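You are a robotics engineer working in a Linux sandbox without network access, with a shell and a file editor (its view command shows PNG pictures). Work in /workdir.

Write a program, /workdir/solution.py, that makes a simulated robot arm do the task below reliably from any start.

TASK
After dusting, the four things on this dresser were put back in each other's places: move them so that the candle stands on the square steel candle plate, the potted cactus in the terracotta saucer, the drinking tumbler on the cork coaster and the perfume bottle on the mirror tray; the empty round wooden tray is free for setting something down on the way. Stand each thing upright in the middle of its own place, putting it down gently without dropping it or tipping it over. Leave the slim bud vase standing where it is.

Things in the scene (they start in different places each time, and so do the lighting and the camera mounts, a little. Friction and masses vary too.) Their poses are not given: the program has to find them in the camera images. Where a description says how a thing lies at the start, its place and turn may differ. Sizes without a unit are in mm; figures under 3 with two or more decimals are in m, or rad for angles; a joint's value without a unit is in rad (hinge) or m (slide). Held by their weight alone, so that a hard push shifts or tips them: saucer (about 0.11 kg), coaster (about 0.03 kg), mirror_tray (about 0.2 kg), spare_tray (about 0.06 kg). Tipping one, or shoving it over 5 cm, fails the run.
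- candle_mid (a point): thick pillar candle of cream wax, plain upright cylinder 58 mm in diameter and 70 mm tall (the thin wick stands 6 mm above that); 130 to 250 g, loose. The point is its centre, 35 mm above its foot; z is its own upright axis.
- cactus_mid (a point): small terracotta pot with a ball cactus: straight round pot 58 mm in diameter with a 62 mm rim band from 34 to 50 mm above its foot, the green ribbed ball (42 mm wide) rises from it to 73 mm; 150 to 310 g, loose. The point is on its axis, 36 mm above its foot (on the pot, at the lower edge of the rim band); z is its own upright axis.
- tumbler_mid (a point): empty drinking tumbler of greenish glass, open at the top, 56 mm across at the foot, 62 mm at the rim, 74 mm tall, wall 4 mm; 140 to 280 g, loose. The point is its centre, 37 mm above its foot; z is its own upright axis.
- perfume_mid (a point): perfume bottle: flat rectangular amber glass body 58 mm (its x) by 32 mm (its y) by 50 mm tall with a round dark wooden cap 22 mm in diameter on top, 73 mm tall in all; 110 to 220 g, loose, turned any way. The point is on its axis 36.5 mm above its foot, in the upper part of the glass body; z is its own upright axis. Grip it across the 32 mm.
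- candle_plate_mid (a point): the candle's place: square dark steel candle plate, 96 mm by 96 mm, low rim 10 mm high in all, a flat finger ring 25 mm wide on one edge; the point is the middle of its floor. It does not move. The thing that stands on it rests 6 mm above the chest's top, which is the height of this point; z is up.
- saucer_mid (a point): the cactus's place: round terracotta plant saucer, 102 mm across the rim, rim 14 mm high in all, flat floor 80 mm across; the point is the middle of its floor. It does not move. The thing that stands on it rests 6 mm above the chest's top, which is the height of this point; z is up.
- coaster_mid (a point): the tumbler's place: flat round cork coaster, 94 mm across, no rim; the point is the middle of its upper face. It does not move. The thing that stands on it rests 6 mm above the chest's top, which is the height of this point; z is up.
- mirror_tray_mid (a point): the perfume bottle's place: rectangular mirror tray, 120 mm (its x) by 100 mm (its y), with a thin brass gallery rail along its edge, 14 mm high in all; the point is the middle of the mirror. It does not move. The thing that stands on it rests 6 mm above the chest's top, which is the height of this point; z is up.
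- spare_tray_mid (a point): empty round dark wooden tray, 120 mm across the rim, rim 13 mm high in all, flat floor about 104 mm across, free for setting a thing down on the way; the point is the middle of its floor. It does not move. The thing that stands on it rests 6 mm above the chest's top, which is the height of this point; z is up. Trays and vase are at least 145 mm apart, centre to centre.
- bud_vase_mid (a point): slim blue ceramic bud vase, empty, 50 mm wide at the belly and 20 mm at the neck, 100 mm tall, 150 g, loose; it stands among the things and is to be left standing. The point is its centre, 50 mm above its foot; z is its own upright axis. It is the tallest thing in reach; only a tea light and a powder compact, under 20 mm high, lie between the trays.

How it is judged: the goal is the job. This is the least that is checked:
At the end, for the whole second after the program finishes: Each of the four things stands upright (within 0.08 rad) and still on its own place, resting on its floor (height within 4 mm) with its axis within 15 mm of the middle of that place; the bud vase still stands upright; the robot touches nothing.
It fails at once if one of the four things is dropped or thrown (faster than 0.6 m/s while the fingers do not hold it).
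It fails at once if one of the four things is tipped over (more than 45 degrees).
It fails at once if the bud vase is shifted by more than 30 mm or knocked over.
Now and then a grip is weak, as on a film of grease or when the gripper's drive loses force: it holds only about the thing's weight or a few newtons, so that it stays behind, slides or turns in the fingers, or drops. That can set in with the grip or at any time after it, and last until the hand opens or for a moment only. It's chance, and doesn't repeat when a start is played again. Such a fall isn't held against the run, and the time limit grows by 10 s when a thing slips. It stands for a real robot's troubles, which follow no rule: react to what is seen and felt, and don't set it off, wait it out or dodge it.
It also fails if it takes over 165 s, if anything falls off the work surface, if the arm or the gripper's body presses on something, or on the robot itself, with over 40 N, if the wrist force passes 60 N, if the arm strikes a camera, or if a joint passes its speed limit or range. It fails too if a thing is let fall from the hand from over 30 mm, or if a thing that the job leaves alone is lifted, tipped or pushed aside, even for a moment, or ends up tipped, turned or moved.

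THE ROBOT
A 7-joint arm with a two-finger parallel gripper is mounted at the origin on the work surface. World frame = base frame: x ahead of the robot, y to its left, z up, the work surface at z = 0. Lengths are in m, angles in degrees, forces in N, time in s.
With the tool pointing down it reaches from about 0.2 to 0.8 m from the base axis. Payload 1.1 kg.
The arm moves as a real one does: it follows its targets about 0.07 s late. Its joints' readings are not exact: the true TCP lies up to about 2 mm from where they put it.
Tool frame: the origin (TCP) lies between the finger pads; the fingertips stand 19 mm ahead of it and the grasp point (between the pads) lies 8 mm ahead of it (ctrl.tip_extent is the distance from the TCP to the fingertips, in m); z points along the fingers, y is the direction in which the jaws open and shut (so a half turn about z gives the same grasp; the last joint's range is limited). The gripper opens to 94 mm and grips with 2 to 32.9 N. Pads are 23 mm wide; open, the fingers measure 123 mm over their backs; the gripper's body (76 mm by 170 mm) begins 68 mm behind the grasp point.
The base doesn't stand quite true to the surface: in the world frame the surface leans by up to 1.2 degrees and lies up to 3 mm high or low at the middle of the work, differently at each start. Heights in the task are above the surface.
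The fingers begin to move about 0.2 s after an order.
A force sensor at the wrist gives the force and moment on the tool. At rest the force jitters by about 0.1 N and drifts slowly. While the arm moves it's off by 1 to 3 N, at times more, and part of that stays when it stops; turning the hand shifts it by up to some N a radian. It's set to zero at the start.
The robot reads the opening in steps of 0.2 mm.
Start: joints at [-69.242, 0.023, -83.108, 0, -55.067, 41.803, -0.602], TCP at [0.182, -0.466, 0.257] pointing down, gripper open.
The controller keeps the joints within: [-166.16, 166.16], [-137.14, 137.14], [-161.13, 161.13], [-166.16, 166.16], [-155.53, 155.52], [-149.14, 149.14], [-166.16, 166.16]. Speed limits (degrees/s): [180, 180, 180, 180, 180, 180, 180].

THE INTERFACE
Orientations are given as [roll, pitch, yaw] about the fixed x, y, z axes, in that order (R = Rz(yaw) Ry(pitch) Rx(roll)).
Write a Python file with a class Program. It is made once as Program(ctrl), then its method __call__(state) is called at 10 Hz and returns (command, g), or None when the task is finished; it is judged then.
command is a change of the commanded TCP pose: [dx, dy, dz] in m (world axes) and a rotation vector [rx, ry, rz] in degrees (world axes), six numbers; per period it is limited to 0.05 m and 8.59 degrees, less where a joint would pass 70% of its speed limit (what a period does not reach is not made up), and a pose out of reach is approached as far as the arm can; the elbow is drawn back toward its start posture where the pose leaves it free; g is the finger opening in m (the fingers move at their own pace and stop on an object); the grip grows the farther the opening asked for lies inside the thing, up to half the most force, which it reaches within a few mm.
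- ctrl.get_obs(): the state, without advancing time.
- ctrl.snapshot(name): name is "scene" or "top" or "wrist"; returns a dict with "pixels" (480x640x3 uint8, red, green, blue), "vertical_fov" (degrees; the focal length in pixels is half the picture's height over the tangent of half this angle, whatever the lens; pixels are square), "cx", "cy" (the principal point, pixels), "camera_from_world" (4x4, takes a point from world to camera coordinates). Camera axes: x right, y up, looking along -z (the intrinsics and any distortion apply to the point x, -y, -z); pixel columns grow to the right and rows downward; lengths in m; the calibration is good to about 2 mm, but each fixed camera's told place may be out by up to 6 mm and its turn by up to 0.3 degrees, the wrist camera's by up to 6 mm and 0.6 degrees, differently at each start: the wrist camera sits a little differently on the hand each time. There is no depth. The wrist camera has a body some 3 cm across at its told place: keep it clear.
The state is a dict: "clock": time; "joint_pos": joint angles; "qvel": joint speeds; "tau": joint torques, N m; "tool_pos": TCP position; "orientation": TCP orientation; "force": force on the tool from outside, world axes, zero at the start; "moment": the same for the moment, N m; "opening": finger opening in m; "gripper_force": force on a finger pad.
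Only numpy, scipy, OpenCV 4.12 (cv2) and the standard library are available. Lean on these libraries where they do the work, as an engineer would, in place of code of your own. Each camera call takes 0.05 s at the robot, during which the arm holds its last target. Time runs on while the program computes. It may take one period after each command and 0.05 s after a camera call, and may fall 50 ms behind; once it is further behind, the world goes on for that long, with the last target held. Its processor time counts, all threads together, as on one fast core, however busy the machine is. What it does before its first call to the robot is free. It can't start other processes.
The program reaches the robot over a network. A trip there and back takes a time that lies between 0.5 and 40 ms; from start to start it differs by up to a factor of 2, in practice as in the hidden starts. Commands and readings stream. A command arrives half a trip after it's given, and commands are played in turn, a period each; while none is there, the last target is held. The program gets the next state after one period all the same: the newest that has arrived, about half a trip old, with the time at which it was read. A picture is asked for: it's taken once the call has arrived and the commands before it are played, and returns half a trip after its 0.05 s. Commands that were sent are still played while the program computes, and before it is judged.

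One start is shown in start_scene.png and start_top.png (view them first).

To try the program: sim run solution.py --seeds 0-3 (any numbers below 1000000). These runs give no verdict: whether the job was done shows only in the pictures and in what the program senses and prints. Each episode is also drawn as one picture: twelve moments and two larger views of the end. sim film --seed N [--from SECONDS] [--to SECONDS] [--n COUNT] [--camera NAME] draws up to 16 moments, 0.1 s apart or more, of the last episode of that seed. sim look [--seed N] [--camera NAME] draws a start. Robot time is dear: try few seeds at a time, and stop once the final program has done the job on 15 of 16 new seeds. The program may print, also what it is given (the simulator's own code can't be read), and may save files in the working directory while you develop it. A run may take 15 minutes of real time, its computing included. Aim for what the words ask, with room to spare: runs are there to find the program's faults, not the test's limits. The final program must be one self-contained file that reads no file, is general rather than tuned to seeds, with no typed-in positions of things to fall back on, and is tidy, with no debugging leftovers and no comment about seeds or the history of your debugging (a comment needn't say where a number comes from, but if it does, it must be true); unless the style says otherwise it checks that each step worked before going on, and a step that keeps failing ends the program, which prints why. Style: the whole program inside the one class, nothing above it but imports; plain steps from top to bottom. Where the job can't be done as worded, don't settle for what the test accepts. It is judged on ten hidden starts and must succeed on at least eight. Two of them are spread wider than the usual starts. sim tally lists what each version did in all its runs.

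View /workdir/start_scene.png

View /workdir/start_top.png

```bash
cd /workdir; ls -la; sim --help; sim run --help; sim look --help; sim film --help; nproc; python3 -c "import cv2,scipy,numpy;print(cv2.__version__,scipy.__version__,numpy.__version__)"
```

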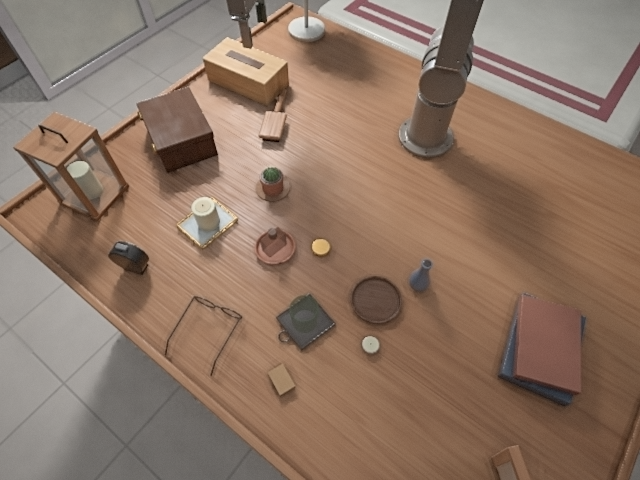

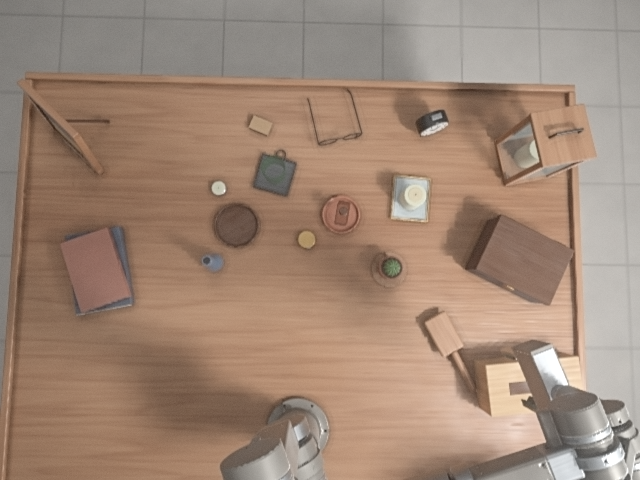

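```text
total 808
drwxr-xr-x  3 agent agent   4096 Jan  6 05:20 .
drwxr-xr-x 23 root  root    4096 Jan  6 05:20 ..
drwxr-xr-x  2 agent agent   4096 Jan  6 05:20 pics
-rw-r--r--  1 agent agent 423567 Jan  1  1970 start_scene.png
-rw-r--r--  1 agent agent 386223 Jan  1  1970 start_top.png
usage: sim [-h] {run,look,film,tally} ...

positional arguments:
  {run,look,film,tally}

options:
  -h, --help            show this help message and exit
usage: sim run [-h] [--seeds SEEDS] [--film] program

positional arguments:
  program

options:
  -h, --help     show this help message and exit
  --seeds SEEDS
  --film
usage: sim look [-h] [--seed SEED] [--camera CAMERA]

options:
  -h, --help       show this help message and exit
  --seed SEED
  --camera CAMERA
usage: sim film [-h] [--seed SEED] [--from START] [--to STOP] [--n N]
                [--camera CAMERA]

options:
  -h, --help       show this help message and exit
  --seed SEED
  --from START
  --to STOP
  --n N
  --camera CAMERA
4
4.12.0 1.16.1 2.3.5
```

```bash
cd /workdir; for s in 1 2 3 4 5 6; do sim look --seed $s --camera top; done; sim look --seed 1 --camera wrist; sim look --seed 1; ls pics; sim tally
```

```text
picture: /workdir/pics/look_1.png
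picture: /workdir/pics/look_2.png
picture: /workdir/pics/look_3.png
picture: /workdir/pics/look_4.png
picture: /workdir/pics/look_5.png
picture: /workdir/pics/look_6.png
picture: /workdir/pics/look_7.png
picture: /workdir/pics/look_8.png
look_1.png
look_2.png
look_3.png
look_4.png
look_5.png
look_6.png
look_7.png
look_8.png
no runs yet
```

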